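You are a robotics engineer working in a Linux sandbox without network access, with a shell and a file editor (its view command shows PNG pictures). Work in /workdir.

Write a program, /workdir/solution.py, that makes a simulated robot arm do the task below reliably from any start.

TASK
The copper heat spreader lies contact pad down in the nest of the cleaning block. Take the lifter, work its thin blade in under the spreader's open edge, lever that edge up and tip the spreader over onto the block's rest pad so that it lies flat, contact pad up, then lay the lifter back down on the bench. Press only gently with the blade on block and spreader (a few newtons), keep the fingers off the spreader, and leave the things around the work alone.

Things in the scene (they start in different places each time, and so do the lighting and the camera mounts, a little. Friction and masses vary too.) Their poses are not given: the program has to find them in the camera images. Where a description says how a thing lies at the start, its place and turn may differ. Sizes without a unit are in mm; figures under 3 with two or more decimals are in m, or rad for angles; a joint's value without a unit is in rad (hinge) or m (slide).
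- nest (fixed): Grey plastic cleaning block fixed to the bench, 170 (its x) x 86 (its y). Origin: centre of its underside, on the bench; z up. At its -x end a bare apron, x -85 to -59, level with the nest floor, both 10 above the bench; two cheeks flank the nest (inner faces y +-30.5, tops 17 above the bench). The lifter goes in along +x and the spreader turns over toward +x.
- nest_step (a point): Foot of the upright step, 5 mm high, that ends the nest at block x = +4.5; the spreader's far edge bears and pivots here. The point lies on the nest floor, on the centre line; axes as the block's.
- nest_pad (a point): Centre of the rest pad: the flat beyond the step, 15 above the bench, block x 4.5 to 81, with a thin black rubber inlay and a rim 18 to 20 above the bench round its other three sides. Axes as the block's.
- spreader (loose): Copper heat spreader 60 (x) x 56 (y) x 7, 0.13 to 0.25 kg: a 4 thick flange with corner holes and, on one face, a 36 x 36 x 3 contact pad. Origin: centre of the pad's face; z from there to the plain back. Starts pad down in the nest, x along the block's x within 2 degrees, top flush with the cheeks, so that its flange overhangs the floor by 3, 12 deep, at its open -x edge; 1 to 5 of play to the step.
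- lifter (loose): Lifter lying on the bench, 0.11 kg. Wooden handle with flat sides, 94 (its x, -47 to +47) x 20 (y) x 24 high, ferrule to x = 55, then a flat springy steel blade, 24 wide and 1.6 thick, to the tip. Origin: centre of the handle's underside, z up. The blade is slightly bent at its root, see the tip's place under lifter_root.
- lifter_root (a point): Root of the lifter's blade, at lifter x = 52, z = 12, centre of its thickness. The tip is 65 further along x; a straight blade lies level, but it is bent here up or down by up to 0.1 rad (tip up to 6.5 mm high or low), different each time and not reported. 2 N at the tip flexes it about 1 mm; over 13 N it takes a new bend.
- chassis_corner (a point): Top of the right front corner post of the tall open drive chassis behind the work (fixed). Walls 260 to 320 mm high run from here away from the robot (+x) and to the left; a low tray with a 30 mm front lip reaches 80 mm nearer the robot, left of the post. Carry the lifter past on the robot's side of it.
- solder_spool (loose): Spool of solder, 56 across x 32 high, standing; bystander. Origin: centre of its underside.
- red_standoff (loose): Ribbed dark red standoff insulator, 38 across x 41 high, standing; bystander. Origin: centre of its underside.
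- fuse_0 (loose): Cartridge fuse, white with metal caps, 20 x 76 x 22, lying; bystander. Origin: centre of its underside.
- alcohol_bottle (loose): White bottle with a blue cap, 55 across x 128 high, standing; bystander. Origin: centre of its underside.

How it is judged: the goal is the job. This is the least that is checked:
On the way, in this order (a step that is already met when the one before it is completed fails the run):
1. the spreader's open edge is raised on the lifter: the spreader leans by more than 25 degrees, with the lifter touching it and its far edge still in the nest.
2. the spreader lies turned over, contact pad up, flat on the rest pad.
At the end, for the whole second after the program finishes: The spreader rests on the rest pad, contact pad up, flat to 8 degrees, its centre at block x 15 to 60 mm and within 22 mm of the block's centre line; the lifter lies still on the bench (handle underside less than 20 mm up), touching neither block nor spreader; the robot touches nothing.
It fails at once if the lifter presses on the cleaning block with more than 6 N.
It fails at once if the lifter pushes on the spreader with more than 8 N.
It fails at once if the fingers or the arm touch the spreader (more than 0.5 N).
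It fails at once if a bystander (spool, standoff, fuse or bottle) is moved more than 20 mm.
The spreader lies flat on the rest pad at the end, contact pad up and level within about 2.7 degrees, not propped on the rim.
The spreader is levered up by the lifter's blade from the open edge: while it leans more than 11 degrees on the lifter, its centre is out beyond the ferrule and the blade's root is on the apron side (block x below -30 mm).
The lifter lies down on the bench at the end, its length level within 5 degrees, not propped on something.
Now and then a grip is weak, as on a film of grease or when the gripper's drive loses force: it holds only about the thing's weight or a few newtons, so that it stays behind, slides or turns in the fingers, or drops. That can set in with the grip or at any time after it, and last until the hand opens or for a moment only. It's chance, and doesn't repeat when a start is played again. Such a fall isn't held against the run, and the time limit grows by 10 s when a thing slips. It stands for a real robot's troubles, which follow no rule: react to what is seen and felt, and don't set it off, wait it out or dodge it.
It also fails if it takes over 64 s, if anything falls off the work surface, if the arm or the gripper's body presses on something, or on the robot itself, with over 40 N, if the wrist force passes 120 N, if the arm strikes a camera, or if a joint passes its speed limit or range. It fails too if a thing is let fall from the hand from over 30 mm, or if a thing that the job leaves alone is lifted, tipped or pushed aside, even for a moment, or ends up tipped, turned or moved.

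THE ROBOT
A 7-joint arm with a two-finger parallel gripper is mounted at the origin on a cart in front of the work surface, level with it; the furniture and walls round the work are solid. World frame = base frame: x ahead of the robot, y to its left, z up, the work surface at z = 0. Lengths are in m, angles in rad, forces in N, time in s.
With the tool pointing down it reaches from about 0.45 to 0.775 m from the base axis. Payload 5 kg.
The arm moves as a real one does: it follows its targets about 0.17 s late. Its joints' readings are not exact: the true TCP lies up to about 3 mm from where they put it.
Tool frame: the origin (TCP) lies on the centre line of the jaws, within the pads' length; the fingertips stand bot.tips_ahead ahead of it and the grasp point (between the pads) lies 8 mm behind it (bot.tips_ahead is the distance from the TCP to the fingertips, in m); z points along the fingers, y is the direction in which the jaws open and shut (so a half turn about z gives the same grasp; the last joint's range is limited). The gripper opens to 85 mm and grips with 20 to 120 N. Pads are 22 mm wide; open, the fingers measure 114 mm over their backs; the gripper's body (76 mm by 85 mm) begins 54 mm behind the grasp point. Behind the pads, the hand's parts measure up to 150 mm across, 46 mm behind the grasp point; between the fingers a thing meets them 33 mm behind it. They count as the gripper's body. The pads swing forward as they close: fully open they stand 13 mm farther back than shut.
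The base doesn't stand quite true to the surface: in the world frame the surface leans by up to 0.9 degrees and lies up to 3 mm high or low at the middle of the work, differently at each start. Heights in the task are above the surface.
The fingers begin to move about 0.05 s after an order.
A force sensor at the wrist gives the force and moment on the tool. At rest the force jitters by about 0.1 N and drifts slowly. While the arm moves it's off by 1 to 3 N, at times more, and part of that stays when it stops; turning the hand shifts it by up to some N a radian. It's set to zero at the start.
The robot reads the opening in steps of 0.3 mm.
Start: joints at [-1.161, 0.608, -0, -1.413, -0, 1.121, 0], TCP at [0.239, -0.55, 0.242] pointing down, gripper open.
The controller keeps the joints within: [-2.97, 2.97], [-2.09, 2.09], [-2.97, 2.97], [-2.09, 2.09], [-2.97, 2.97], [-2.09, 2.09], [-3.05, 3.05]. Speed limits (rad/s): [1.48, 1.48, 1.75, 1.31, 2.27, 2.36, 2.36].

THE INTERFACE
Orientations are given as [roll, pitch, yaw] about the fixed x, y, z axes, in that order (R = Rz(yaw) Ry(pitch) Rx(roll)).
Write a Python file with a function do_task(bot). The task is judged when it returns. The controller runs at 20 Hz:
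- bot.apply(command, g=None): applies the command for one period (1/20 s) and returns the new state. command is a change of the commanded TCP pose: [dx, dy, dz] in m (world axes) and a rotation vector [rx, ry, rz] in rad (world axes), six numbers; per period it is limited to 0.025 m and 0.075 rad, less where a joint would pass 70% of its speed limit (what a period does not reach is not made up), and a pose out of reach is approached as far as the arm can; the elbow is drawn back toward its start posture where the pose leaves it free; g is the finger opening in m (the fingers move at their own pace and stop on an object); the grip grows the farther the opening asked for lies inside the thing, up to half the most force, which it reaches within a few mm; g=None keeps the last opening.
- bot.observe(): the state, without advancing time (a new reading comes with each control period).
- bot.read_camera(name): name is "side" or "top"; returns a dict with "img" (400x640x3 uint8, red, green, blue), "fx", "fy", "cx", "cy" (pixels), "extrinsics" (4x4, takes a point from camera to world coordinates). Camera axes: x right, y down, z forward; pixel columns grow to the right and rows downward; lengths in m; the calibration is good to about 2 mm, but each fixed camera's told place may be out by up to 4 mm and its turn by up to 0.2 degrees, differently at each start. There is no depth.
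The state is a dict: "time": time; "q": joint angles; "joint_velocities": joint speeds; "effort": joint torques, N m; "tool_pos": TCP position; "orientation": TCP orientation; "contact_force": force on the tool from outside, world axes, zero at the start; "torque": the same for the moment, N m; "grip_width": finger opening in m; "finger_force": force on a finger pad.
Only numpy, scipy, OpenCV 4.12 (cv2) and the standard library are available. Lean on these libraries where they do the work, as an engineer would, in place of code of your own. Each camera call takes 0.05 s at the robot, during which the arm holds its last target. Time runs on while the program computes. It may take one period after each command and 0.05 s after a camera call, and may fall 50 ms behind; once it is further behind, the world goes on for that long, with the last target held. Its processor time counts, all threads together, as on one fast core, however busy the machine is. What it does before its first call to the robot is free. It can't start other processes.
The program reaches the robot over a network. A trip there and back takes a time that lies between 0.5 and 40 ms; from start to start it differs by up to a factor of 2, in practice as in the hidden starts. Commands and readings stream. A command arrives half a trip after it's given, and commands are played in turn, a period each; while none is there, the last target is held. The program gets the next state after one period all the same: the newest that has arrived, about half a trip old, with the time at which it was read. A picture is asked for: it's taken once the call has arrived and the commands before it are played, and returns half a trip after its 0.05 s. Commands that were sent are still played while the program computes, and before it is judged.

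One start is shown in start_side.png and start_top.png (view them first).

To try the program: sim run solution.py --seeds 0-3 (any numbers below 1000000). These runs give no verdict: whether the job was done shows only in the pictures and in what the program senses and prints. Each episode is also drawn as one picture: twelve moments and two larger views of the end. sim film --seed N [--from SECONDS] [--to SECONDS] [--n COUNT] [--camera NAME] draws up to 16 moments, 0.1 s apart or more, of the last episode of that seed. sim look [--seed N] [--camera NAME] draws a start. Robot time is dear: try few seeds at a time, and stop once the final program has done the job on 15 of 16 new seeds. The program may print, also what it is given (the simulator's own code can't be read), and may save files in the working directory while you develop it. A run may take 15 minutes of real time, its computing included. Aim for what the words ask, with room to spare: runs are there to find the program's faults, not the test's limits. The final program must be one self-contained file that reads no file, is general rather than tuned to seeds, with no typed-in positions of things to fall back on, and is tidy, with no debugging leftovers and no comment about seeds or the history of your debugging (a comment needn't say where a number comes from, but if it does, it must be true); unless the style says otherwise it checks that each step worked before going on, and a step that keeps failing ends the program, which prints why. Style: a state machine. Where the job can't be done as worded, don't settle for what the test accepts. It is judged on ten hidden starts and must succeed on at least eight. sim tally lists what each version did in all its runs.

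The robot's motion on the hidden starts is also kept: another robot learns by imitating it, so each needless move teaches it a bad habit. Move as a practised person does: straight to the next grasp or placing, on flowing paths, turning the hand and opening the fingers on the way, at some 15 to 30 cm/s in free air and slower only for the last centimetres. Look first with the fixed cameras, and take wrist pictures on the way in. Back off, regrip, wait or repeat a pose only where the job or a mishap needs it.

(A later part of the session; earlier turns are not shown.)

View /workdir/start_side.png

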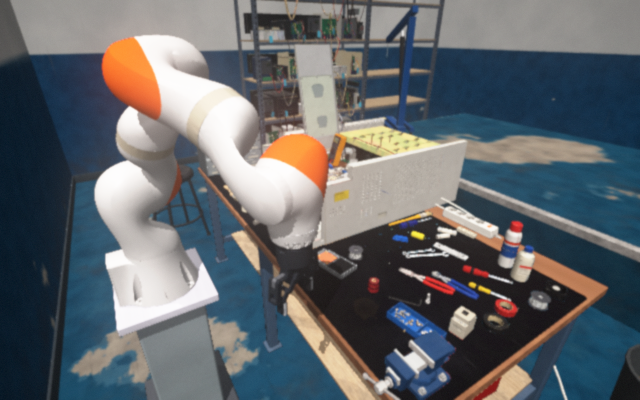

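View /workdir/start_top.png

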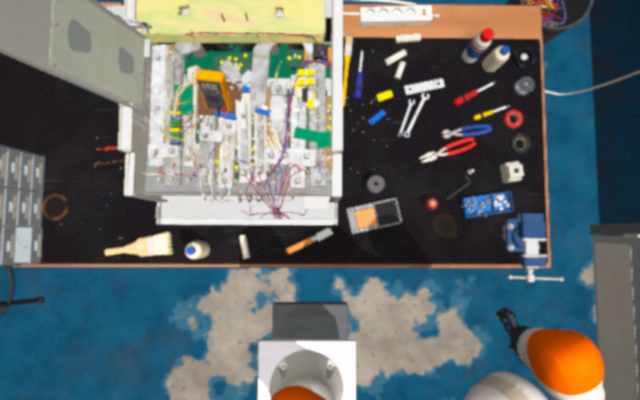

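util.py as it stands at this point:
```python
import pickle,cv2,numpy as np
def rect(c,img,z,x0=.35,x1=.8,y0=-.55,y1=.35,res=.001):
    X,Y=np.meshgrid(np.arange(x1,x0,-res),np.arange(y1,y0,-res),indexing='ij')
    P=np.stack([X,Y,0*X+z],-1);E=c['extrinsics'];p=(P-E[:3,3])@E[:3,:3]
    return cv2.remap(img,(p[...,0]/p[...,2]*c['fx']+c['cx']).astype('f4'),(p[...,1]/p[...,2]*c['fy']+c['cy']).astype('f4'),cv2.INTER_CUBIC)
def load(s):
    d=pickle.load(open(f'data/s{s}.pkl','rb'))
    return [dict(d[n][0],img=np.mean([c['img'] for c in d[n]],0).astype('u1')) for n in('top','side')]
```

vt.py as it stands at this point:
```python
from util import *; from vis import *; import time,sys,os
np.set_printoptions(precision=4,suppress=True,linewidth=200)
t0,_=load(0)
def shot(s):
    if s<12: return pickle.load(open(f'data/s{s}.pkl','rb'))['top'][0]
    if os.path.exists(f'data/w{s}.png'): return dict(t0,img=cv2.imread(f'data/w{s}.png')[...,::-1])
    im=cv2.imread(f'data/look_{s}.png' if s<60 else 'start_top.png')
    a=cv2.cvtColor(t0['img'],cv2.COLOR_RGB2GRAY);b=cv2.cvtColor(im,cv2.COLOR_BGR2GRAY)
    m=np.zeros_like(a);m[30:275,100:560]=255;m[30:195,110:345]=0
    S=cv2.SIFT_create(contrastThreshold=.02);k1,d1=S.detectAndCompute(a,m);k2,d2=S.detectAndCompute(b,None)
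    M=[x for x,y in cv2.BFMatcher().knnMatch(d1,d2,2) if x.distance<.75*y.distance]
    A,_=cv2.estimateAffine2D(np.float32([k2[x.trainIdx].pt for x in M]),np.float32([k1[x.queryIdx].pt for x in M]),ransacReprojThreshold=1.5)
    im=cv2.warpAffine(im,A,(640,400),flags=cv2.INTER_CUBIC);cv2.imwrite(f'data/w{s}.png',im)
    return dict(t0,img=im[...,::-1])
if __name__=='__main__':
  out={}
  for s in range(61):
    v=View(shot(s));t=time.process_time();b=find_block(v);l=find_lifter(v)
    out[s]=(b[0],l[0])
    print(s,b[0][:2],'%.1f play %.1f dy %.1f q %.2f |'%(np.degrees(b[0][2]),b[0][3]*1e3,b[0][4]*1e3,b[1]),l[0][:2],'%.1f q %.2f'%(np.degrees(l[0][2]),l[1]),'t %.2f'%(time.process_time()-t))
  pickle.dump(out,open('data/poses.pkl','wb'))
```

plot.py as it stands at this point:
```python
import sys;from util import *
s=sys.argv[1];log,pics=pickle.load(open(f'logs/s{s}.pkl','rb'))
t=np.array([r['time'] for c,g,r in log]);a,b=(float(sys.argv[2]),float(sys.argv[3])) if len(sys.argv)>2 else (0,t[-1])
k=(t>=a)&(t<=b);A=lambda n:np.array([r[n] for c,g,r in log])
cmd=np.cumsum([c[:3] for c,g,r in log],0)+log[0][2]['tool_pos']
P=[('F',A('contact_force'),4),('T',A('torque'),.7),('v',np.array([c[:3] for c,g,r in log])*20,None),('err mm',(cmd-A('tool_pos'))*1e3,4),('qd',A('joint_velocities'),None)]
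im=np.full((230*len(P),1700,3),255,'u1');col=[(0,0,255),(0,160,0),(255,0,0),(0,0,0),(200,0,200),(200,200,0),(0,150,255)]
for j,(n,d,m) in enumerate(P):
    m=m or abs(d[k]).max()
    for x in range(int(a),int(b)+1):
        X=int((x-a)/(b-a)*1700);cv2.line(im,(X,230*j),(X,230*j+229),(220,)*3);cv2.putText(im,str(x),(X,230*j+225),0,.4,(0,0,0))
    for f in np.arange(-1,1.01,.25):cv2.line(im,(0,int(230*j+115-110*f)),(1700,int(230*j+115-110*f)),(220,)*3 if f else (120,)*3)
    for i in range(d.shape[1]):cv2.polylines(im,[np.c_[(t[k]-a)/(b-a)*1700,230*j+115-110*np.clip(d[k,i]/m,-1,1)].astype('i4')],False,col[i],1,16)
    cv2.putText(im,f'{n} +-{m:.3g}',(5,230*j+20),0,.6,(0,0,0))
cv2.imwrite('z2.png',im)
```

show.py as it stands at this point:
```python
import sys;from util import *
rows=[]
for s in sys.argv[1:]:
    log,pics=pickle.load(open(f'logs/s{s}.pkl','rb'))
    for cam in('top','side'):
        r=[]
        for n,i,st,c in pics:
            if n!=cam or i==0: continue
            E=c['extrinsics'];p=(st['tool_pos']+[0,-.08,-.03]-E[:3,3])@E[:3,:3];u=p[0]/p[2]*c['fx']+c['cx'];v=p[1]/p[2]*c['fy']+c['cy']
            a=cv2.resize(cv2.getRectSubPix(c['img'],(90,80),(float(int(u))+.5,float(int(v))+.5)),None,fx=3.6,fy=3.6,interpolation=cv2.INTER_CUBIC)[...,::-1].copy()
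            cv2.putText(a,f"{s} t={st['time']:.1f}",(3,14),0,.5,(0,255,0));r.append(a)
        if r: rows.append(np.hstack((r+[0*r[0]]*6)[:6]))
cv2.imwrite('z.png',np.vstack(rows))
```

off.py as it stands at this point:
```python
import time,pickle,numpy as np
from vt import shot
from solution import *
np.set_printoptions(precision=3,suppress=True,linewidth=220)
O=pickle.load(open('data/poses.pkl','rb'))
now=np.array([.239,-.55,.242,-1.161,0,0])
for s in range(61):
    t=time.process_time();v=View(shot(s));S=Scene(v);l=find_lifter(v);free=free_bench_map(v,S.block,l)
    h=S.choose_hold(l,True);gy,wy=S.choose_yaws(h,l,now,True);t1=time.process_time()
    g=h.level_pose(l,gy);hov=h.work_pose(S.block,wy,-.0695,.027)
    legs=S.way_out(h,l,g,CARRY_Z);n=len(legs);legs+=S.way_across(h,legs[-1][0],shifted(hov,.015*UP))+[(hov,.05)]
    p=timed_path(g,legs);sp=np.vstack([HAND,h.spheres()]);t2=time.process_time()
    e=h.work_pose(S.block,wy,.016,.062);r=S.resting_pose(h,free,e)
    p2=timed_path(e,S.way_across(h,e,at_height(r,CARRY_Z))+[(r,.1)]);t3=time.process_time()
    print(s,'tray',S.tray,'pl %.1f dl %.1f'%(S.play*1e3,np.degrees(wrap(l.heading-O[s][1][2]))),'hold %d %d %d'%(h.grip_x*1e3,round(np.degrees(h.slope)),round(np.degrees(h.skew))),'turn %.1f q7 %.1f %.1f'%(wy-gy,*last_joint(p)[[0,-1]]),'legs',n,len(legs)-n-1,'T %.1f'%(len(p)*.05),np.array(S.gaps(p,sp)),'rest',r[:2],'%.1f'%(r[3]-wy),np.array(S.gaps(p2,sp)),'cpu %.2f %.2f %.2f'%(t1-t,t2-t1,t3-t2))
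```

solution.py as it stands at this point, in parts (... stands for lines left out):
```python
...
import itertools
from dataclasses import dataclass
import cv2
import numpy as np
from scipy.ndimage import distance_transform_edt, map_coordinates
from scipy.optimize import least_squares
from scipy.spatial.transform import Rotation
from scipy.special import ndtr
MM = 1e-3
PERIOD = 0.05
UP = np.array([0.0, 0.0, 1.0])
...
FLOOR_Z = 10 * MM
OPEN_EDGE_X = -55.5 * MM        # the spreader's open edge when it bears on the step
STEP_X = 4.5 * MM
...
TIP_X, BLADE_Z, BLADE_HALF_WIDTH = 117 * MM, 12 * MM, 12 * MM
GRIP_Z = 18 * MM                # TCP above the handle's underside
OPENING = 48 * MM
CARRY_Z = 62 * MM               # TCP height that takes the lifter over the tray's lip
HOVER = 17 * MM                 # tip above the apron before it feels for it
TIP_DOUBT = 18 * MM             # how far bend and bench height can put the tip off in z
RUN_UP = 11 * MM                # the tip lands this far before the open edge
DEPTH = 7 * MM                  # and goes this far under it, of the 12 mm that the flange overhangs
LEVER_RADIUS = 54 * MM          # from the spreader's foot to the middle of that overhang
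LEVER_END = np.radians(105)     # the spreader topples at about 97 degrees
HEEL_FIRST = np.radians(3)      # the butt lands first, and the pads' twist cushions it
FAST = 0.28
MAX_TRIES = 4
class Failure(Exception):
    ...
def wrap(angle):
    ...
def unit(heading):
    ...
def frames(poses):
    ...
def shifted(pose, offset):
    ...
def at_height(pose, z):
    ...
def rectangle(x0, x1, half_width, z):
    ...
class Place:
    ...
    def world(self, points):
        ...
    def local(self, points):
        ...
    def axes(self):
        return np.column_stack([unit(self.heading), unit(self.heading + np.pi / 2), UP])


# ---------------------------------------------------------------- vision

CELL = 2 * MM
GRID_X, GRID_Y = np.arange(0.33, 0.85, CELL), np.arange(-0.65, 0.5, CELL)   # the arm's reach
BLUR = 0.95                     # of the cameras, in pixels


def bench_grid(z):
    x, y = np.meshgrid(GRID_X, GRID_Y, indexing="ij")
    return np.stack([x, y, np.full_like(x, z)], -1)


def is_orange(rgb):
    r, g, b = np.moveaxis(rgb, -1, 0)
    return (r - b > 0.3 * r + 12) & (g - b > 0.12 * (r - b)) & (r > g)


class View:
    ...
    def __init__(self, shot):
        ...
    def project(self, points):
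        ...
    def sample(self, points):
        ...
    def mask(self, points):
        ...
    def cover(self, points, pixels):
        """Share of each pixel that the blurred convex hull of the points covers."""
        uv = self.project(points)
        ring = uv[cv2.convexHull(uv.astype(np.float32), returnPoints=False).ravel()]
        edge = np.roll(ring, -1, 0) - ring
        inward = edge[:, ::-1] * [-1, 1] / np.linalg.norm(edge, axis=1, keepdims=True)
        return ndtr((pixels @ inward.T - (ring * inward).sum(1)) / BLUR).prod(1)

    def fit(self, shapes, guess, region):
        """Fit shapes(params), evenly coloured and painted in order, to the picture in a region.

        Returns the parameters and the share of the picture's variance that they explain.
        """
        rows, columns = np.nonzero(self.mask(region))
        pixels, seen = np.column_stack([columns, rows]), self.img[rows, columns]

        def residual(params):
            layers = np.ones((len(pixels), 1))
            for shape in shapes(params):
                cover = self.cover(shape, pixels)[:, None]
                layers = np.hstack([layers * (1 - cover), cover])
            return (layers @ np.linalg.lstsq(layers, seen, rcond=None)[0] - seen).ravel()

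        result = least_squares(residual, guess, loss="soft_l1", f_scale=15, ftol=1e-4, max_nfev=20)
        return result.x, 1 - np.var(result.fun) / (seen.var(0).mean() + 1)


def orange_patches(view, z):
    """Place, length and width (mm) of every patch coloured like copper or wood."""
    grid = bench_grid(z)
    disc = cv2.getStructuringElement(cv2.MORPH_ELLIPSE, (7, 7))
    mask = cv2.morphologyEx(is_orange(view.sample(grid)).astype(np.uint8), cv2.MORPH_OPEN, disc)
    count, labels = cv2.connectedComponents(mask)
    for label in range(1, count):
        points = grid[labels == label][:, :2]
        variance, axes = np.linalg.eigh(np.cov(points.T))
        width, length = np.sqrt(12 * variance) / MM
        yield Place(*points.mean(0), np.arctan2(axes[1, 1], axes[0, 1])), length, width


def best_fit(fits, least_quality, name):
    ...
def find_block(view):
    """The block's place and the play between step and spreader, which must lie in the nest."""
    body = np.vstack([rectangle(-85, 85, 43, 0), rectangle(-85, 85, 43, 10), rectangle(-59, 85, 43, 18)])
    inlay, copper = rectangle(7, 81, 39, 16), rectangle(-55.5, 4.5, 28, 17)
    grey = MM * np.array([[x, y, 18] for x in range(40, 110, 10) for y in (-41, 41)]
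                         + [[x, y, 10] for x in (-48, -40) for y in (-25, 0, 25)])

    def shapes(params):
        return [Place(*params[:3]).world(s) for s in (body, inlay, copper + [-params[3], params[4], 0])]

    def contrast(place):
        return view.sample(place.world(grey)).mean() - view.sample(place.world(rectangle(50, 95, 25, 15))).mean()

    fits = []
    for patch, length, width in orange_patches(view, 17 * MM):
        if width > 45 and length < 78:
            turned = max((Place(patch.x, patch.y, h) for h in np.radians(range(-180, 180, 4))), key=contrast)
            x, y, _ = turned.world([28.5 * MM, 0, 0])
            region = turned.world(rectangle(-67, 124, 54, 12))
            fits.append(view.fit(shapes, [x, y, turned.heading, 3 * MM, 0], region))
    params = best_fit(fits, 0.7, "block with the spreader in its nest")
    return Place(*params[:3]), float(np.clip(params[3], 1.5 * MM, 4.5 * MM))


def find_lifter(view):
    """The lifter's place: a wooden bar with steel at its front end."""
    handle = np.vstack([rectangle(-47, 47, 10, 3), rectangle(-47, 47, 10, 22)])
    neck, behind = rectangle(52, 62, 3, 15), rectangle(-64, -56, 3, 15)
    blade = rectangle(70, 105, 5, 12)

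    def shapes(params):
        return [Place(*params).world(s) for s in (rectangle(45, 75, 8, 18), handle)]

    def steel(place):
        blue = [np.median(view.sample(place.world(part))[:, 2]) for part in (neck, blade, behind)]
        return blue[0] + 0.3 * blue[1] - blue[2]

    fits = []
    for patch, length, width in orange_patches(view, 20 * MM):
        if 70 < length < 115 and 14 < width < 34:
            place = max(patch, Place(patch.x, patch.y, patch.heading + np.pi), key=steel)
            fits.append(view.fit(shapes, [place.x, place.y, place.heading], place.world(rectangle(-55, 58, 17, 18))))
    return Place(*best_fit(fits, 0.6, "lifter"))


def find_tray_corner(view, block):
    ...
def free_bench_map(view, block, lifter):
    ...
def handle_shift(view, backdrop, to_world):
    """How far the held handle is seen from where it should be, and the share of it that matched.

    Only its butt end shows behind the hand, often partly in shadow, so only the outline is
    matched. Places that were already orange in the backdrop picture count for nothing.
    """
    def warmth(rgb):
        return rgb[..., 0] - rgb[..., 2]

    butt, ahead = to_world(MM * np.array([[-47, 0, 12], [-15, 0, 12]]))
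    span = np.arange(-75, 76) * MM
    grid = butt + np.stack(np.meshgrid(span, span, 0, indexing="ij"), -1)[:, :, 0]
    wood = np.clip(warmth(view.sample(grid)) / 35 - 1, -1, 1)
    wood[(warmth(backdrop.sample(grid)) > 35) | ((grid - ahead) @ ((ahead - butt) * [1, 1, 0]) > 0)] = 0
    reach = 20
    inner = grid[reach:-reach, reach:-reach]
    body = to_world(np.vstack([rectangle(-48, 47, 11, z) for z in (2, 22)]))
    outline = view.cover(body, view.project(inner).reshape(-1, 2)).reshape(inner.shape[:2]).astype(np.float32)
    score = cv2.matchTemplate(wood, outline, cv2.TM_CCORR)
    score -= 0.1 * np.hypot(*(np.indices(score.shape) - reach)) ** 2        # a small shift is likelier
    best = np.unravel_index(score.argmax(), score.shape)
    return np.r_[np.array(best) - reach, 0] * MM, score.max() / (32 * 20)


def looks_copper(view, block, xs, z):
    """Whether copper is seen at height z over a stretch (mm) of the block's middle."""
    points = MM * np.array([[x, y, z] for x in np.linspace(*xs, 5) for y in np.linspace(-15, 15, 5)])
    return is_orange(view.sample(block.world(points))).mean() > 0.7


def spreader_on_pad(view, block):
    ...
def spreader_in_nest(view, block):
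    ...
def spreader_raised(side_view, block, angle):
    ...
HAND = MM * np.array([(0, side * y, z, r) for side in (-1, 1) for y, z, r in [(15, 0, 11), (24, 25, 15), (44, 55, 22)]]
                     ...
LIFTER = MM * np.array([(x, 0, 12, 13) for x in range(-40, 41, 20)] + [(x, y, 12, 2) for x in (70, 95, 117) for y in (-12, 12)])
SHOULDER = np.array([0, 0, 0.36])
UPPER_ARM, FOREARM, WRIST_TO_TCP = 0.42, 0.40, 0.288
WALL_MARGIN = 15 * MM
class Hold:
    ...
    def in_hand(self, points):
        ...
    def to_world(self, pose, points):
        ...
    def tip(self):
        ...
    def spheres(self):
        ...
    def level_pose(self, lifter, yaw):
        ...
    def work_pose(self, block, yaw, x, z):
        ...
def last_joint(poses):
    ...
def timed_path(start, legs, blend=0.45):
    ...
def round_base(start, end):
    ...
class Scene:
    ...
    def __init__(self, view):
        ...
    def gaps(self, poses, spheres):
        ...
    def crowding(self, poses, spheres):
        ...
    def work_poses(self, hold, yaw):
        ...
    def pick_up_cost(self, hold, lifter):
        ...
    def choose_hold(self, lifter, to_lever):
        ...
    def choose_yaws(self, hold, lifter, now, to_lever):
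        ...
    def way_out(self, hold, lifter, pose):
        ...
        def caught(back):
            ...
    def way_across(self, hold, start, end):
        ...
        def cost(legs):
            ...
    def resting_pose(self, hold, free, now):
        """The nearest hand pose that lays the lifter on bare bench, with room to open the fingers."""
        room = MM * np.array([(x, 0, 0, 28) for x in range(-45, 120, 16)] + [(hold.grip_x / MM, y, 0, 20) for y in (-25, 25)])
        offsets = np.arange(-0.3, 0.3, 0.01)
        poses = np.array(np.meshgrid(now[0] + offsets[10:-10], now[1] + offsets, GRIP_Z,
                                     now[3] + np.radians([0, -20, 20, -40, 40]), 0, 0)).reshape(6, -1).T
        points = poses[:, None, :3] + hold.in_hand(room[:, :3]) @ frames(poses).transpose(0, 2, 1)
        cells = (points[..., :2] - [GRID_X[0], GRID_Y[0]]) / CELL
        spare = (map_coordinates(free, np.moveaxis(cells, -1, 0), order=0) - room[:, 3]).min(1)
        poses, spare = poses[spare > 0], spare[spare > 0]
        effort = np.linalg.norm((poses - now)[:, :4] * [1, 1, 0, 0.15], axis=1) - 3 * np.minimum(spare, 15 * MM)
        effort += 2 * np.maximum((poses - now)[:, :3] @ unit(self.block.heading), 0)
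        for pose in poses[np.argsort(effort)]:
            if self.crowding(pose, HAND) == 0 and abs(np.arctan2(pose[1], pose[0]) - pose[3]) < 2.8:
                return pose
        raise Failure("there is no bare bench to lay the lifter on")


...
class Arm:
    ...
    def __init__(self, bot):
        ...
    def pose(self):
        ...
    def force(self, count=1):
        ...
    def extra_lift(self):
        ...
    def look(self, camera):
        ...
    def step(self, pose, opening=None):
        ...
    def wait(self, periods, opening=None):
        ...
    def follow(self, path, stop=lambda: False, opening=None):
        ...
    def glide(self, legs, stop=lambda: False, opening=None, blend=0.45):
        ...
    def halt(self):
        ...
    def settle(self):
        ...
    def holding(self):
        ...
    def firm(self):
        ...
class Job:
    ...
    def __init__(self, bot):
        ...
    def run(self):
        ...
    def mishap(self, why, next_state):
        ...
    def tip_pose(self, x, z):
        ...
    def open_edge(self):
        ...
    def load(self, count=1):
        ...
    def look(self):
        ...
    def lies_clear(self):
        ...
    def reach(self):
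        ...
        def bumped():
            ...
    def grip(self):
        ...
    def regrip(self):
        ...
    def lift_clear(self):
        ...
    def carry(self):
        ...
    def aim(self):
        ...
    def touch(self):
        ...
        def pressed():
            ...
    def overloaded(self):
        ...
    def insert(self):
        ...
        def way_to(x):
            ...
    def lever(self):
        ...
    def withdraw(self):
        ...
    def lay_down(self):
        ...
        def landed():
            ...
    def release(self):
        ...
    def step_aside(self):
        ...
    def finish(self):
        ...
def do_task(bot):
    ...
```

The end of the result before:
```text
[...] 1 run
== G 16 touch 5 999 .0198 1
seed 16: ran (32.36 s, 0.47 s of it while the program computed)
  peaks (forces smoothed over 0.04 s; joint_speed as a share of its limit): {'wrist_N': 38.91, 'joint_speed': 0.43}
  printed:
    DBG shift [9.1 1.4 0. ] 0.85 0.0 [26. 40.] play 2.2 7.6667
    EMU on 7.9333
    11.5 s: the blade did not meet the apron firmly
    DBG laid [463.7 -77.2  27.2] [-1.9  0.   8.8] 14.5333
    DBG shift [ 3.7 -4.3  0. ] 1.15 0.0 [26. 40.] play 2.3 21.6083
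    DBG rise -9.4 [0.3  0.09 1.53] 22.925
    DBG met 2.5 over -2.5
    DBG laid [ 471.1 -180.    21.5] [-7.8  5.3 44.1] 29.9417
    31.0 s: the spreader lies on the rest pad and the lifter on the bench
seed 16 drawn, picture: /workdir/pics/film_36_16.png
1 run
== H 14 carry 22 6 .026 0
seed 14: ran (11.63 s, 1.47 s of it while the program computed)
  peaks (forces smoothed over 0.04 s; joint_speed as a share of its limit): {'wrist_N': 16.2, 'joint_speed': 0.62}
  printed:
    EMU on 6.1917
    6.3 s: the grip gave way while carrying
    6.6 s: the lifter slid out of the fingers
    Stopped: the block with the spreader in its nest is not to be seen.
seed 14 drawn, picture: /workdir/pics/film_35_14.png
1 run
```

```bash
cd /workdir; cat > seq.py <<'E'
from util import *;import sys
rows=[]
for s in sys.argv[1:]:
    log,pics=pickle.load(open(f'logs/s{s}.pkl','rb'));r=[]
    for n,i,st,c in pics:
        if n=='top': a=rect(c,c['img'],.015,.36,.72,-.48,.0,.001)[:360,:480]
        else: a=cv2.resize(c['img'][220:325,270:410],(480,360),interpolation=cv2.INTER_CUBIC)
        a=a[...,::-1].copy();cv2.putText(a,f"{s} t={st['time']:.1f}",(3,14),0,.5,(0,255,0));r.append(a)
    r=(r[-4:]+[0*r[0]]*4)[:4];rows+=[np.hstack(r)]
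cv2.imwrite('z.png',np.vstack(rows))
E
python3 seq.py E H G; python3 plot.py G 26 31
```

View /workdir/z.png

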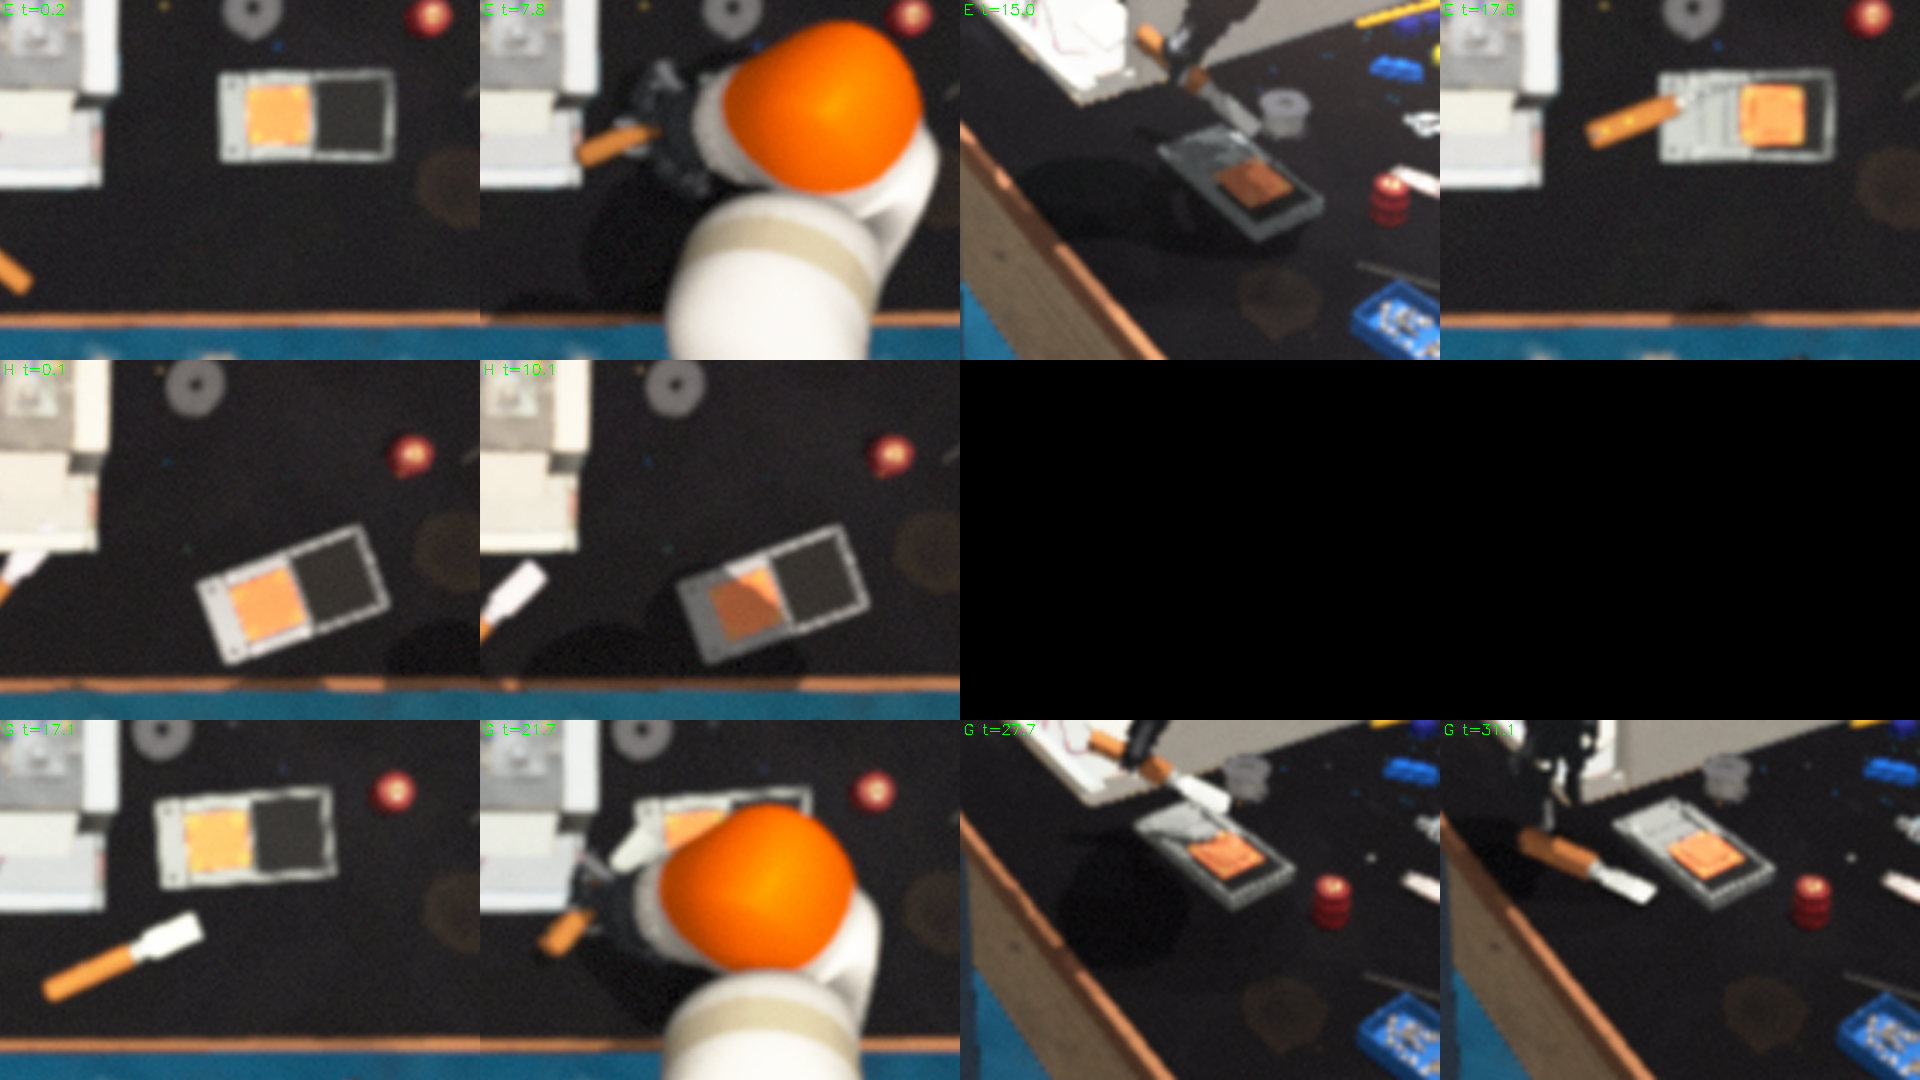

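```bash
cd /workdir; python3 - <<'E'
t=open('solution.py').read()
def rep(a,b):
    global t
    assert t.count(a)==1,a
    t=t.replace(a,b)
def between(a,b,new):
    global t
    i=t.index(a);j=t.index(b,i);t=t[:i]+new+t[j:]
between("    def fit(self","def orange_patches",'''    def fit(self, shapes, guess, region, channels=np.eye(3)):
        """Fit shapes(params), evenly coloured and painted in order, to the picture in a region.

        Shadows are allowed for by a smooth gain. Returns the parameters and the share of the
        picture's variance that they explain.
        """
        rows, columns = np.nonzero(self.mask(region))
        pixels, seen = np.column_stack([columns, rows]), self.img[rows, columns] @ channels
        cells = rows - rows.min(), columns - columns.min()
        canvas = np.zeros((np.ptp(rows) + 1, np.ptp(columns) + 1))

        def smooth(values):
            canvas[cells] = values.sum(1)
            return cv2.GaussianBlur(canvas, (0, 0), 3.0, borderType=cv2.BORDER_CONSTANT)[cells][:, None]

        def residual(params):
            layers = np.ones((len(pixels), 1))
            for shape in shapes(params):
                cover = self.cover(shape, pixels)[:, None]
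                layers = np.hstack([layers * (1 - cover), cover])
            gain = 1.0
            for _ in range(2):
                model = layers @ np.linalg.lstsq(gain * layers, seen, rcond=None)[0]
                gain = (smooth(model * seen) + 100) / (smooth(model * model) + 100)
            return (gain * model - seen).ravel()

        result = least_squares(residual, guess, loss="soft_l1", f_scale=15, ftol=1e-4, max_nfev=15)
        return result.x, 1 - np.var(result.fun) / (seen.var(0).mean() + 1)


''')
rep("(r - b > 0.3 * r + 12) & (g - b > 0.12 * (r - b)) & (r > g)","(r - b > 0.25 * r + 12) & (g - b > 0.12 * (r - b)) & (r > g - 5)")
rep('''def is_orange(rgb):''','''def is_orange(rgb):''')
rep('''BLUR = 0.95                     # of the cameras, in pixels
''','''BLUR = 0.95                     # of the cameras, in pixels
WARMTH = np.array([1, 0, -1], np.float32)       # red less blue: high on wood and copper
''')
rep("return [Place(*params).world(s) for s in (rectangle(45, 75, 8, 18), handle)]","return [Place(*params).world(handle)]")
rep("            fits.append(view.fit(shapes, [place.x, place.y, place.heading], place.world(rectangle(-55, 58, 17, 18))))",
"""            region = place.world(rectangle(-57, 57, 18, 18))
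            fits.append(view.fit(shapes, [place.x, place.y, place.heading], region, WARMTH[:, None]))""")
rep('''    def warmth(rgb):
        return rgb[..., 0] - rgb[..., 2]

''','')
rep("warmth(view.sample(grid)) / 35","view.sample(grid) @ WARMTH / 35");rep("warmth(backdrop.sample(grid)) > 35","backdrop.sample(grid) @ WARMTH > 35")
rep('''        points = poses[:, None, :3] + hold.in_hand(room''','''        in_reach = np.hypot(poses[:, 0], poses[:, 1]) > 0.43
        poses = poses[in_reach & (np.abs(np.arctan2(poses[:, 1], poses[:, 0]) - poses[:, 3]) < 2.8)]
        points = poses[:, None, :3] + hold.in_hand(room''')
rep("if self.crowding(pose, HAND) == 0 and abs(np.arctan2(pose[1], pose[0]) - pose[3]) < 2.8:","if self.crowding(pose, HAND) == 0:")
open('solution.py','w').write(t)
E
cat > q.py <<'E'
import solution,pickle,time,glob
from solution import *
from vt import shot
np.set_printoptions(precision=2,suppress=True,linewidth=200)
bf=solution.best_fit;Q=[]
def spy(f,l,n): Q.append(sorted([round(q,2) for p,q in f])[::-1]);return bf(f,0,n)
solution.best_fit=spy
O=pickle.load(open('data/poses.pkl','rb'));D=[]
for s in range(61):
    v=View(shot(s));t=time.process_time();b,p=find_block(v);l=find_lifter(v);t=time.process_time()-t
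    D.append([*(Place(*O[s][0][:3]).local([b.x,b.y,0])[:2]*1e3),np.degrees(wrap(b.heading-O[s][0][2])),*(Place(*O[s][1]).local([l.x,l.y,0])[:2]*1e3),np.degrees(wrap(l.heading-O[s][1][2])),Q[-2][0],Q[-1][0],t])
    if len(Q[-1])>1 or len(Q[-2])>1:print(s,Q[-2:])
D=np.array(D);print(D.mean(0),D.min(0),D.max(0),sep='\n')
for s in 'ABCDEGH':
    log,pics=pickle.load(open(f'logs/s{s}.pkl','rb'))
    for n,i,st,c in pics:
        if n=='top' and st['tool_pos'][0]<.35:
            v=View(c);b,p=find_block(v);l=find_lifter(v);print(s,st['time'],np.array([b.x*1e3,b.y*1e3,np.degrees(b.heading),p*1e3]),np.array([l.x*1e3,l.y*1e3,np.degrees(l.heading)]),Q[-2:])
log,pics=pickle.load(open('logs/sH.pkl','rb'));t=np.array([r['time'] for c,g,r in log]);print([(t[i],round(t[i+1]-t[i],2)) for i in np.where(np.diff(t)>.1)[0]])
E
OMP_NUM_THREADS=1 python3 q.py
```

```text
1 [[np.float64(0.96)], [np.float64(0.98), np.float64(0.88), np.float64(0.79), np.float64(0.78)]]
2 [[np.float64(0.95)], [np.float64(0.98), np.float64(0.78), np.float64(0.57), np.float64(0.49)]]
3 [[np.float64(0.97)], [np.float64(0.99), np.float64(0.52)]]
4 [[np.float64(0.95)], [np.float64(0.96), np.float64(0.8)]]
5 [[np.float64(0.94)], [np.float64(0.99), np.float64(0.77)]]
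10 [[np.float64(0.97)], [np.float64(0.99), np.float64(0.87), np.float64(0.56)]]
12 [[np.float64(0.97)], [np.float64(0.98), np.float64(0.6)]]
Traceback (most recent call last):
  File "/workdir/q.py", line 10, in <module>
    v=View(shot(s));t=time.process_time();b,p=find_block(v);l=find_lifter(v);t=time.process_time()-t
                                                              ~~~~~~~~~~~^^^
  File "/workdir/solution.py", line 240, in find_lifter
    return Place(*best_fit(fits, 0.6, "lifter"))
TypeError: solution.Place() argument after * must be an iterable, not NoneType
```

```bash
cd /workdir; python3 - <<'E'
t=open('solution.py').read()
def rep(a,b):
    global t
    assert t.count(a)==1,a
    t=t.replace(a,b)
rep("def is_orange(rgb):","def is_orange(rgb, saturation):")
rep("0.25 * r + 12","saturation * r + 12")
rep("def orange_patches(view, z):","def orange_patches(view, z, saturation):")
rep("is_orange(view.sample(grid))","is_orange(view.sample(grid), saturation)")
rep("orange_patches(view, 17 * MM)","orange_patches(view, 17 * MM, COPPER)")
rep("orange_patches(view, 20 * MM)","orange_patches(view, 20 * MM, WOOD)")
rep("is_orange(view.sample(block.world(points)))","is_orange(view.sample(block.world(points)), COPPER)")
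rep("WARMTH = np","COPPER, WOOD = 0.25, 0.37       # least saturation of their colours\nWARMTH = np")
rep("""        if 70 < length < 115 and 14 < width < 34:
            place = max(patch, Place(patch.x, patch.y, patch.heading + np.pi), key=steel)
""","""        reverse, place = sorted([patch, Place(patch.x, patch.y, patch.heading + np.pi)], key=steel)
        if 70 < length < 115 and 14 < width < 34 and steel(place) > steel(reverse) + 30:
""")
open('solution.py','w').write(t)
E
OMP_NUM_THREADS=1 python3 q.py | sed 's/np.float64//g'
```

```text
[-0.15 -0.02 -0.06 -4.63  0.02 -0.03  0.96  0.97  0.18]
[-0.42 -0.99 -2.74 -6.66 -0.28 -2.38  0.93  0.92  0.12]
[ 0.42  1.32  0.88 -1.92  0.3   1.73  0.98  0.99  0.3 ]
A 0.0583 [ 518.74 -410.88  -95.09    1.66] [461.26  97.1  292.91] [[(0.95)], [(0.95)]]
A 10.8667 [ 518.73 -410.9   -95.06    1.72] [ 493.12 -121.38  275.88] [[(0.95)], [(0.97)]]
B 0.175 [ 523.89 -383.25  -92.65    1.8 ] [483.46 189.1  257.74] [[(0.95)], [(0.98)]]
B 20.375 [ 524.78 -383.87  -95.01    1.5 ] [ 489.29 -132.61  267.31] [[(0.97)], [(0.97)]]
B 25.4583 [ 524.73 -383.61  -94.72    1.5 ] [ 494.57 -132.21  268.03] [[(0.97)], [(0.98)]]
C 0.1667 [ 519.79 -410.86  -94.09    2.77] [447.46 -24.3   90.11] [[(0.95)], [(0.96)]]
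C 22.7 [ 519.76 -410.9   -93.96    1.5 ] [ 568.32 -181.91  295.93] [[(0.95)], [(0.94)]]
D 0.325 [ 503.9  -332.55  -92.05    2.4 ] [461.79 124.08 145.22] [[(0.97)], [(0.99)]]
D 15.7 [ 503.99 -332.03  -92.21    1.5 ] [ 508.05 -157.07  271.67] [[(0.94)], [(0.97)]]
D 25.4833 [ 503.96 -332.68  -92.1     1.5 ] [472.62 -78.24 268.57] [[(0.97)], [(0.99)]]
E 0.225 [ 604.31 -306.18  -89.82    3.35] [461.91   8.78  50.73] [[(0.97)], [(0.99)]]
E 17.65 [ 605.43 -340.6   -90.91    1.5 ] [ 599.36 -190.84  289.72] [[(0.94)], [(0.91)]]
G 0.1583 [ 602.89 -244.43  -86.15    2.09] [502.24 -18.67 100.5 ] [[(0.97)], [(0.96)]]
G 17.05 [ 602.84 -244.45  -85.83    2.16] [466.58 -87.26 294.81] [[(0.97)], [(0.97)]]
H 0.0583 [ 484.34 -292.87  -69.78    2.05] [465.37  27.14 317.57] [[(0.97)], [(0.98)]]
H 10.1 [ 484.8  -293.36  -69.44    3.39] [427.11  29.27 311.91] [[(0.94)], [(0.92)]]
[]
```

```bash
cd /workdir; cat > q2.py <<'E'
import solution,pickle,time,re
from vt import shot
import numpy as np
np.set_printoptions(precision=2,suppress=True,linewidth=200)
O=pickle.load(open('data/poses.pkl','rb'));src=open('solution.py').read()
from solution import *
D=[]
for s in range(61):
    v=View(shot(s));c=[(p,l,w) for p,l,w in orange_patches(v,.02,WOOD) if 70<l<115 and 14<w<34];p,l,w=c[0]
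    D.append([*(Place(*O[s][1]).local([p.x,p.y,0])[:2]*1e3),np.degrees(wrap(2*(p.heading-O[s][1][2]))/2),l,w,len(c)])
D=np.array(D);print(D.mean(0),D.min(0),D.max(0),sep='\n')
for sig in('3.0','5.0','8.0'):
    import types,sys;m=types.ModuleType('m');sys.modules['m']=m;exec(src.replace('(0, 0), 3.0','(0, 0), '+sig).replace('return Place(*params[:3]), float(np.clip(params[3], 1.5 * MM, 4.5 * MM))','return params,max(q for p,q in fits)'),m.__dict__)
    D=[]
    for s in range(61):
        p,q=m.find_block(m.View(shot(s)));D.append([*(Place(*O[s][0][:3]).local([*p[:2],0])[:2]*1e3),np.degrees(wrap(p[2]-O[s][0][2])),p[3]*1e3,q])
    D=np.array(D);print(sig,D.mean(0),D.std(0),D.min(0),D.max(0))
    for s in 'BH':
        for n,i,st,c in pickle.load(open(f'logs/s{s}.pkl','rb'))[1]:
            if n=='top' and st['tool_pos'][0]<.35:
                t=time.process_time();p,q=m.find_block(m.View(c));print('  ',s,p*[1e3,1e3,57.3,1e3,1e3],round(q,2),round(time.process_time()-t,2))
E
OMP_NUM_THREADS=1 python3 q2.py
```

```text
[-5.89  0.1   0.01 91.75 26.9   1.  ]
[-7.82 -1.15 -0.95 87.83 22.74  1.  ]
[-3.48  1.16  1.11 95.22 29.85  1.  ]
3.0 [-0.15 -0.02 -0.06  2.82  0.96] [0.14 0.39 0.57 1.39 0.01] [-0.42 -0.99 -2.74 -0.26  0.93] [0.42 1.32 0.88 5.27 0.98]
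   B [ 523.89 -383.25  -92.65    1.8     1.95] 0.95 0.13
   B [ 524.78 -383.87  -95.01   -0.04    0.07] 0.97 0.12
   B [ 524.73 -383.61  -94.73   -0.94    0.19] 0.97 0.12
   H [ 484.34 -292.87  -69.79    2.05    1.14] 0.97 0.14
   H [ 484.8  -293.36  -69.44    3.39    1.04] 0.94 0.16
5.0 [-0.15  0.   -0.07  2.83  0.95] [0.13 0.33 0.43 1.4  0.01] [-0.44 -1.13 -2.76 -0.41  0.92] [0.26 1.13 0.71 5.26 0.98]
   B [ 524.02 -383.29  -92.65    1.85    1.83] 0.95 0.13
   B [ 524.96 -383.55  -94.63   -1.29    0.02] 0.96 0.14
   B [ 524.74 -382.88  -94.56   -2.06    0.48] 0.96 0.2
   H [ 484.4  -292.88  -69.46    2.03    1.34] 0.97 0.13
   H [ 484.94 -293.32  -69.78    3.67    0.21] 0.9 0.13
8.0 [-0.15  0.03 -0.07  2.87  0.95] [0.12 0.37 0.43 1.41 0.01] [-0.54 -0.95 -2.77 -0.36  0.92] [0.12 1.87 0.52 5.41 0.98]
   B [ 524.1  -383.34  -92.64    1.95    1.76] 0.94 0.1
   B [ 524.91 -383.46  -94.94   -1.28    0.02] 0.96 0.11
   B [ 525.45 -383.57  -94.54   -1.52   -0.65] 0.96 0.17
   H [ 484.59 -292.7   -69.31    1.92    1.  ] 0.97 0.15
   H [ 485.34 -293.52  -69.7     4.73   -1.25] 0.86 0.19
```

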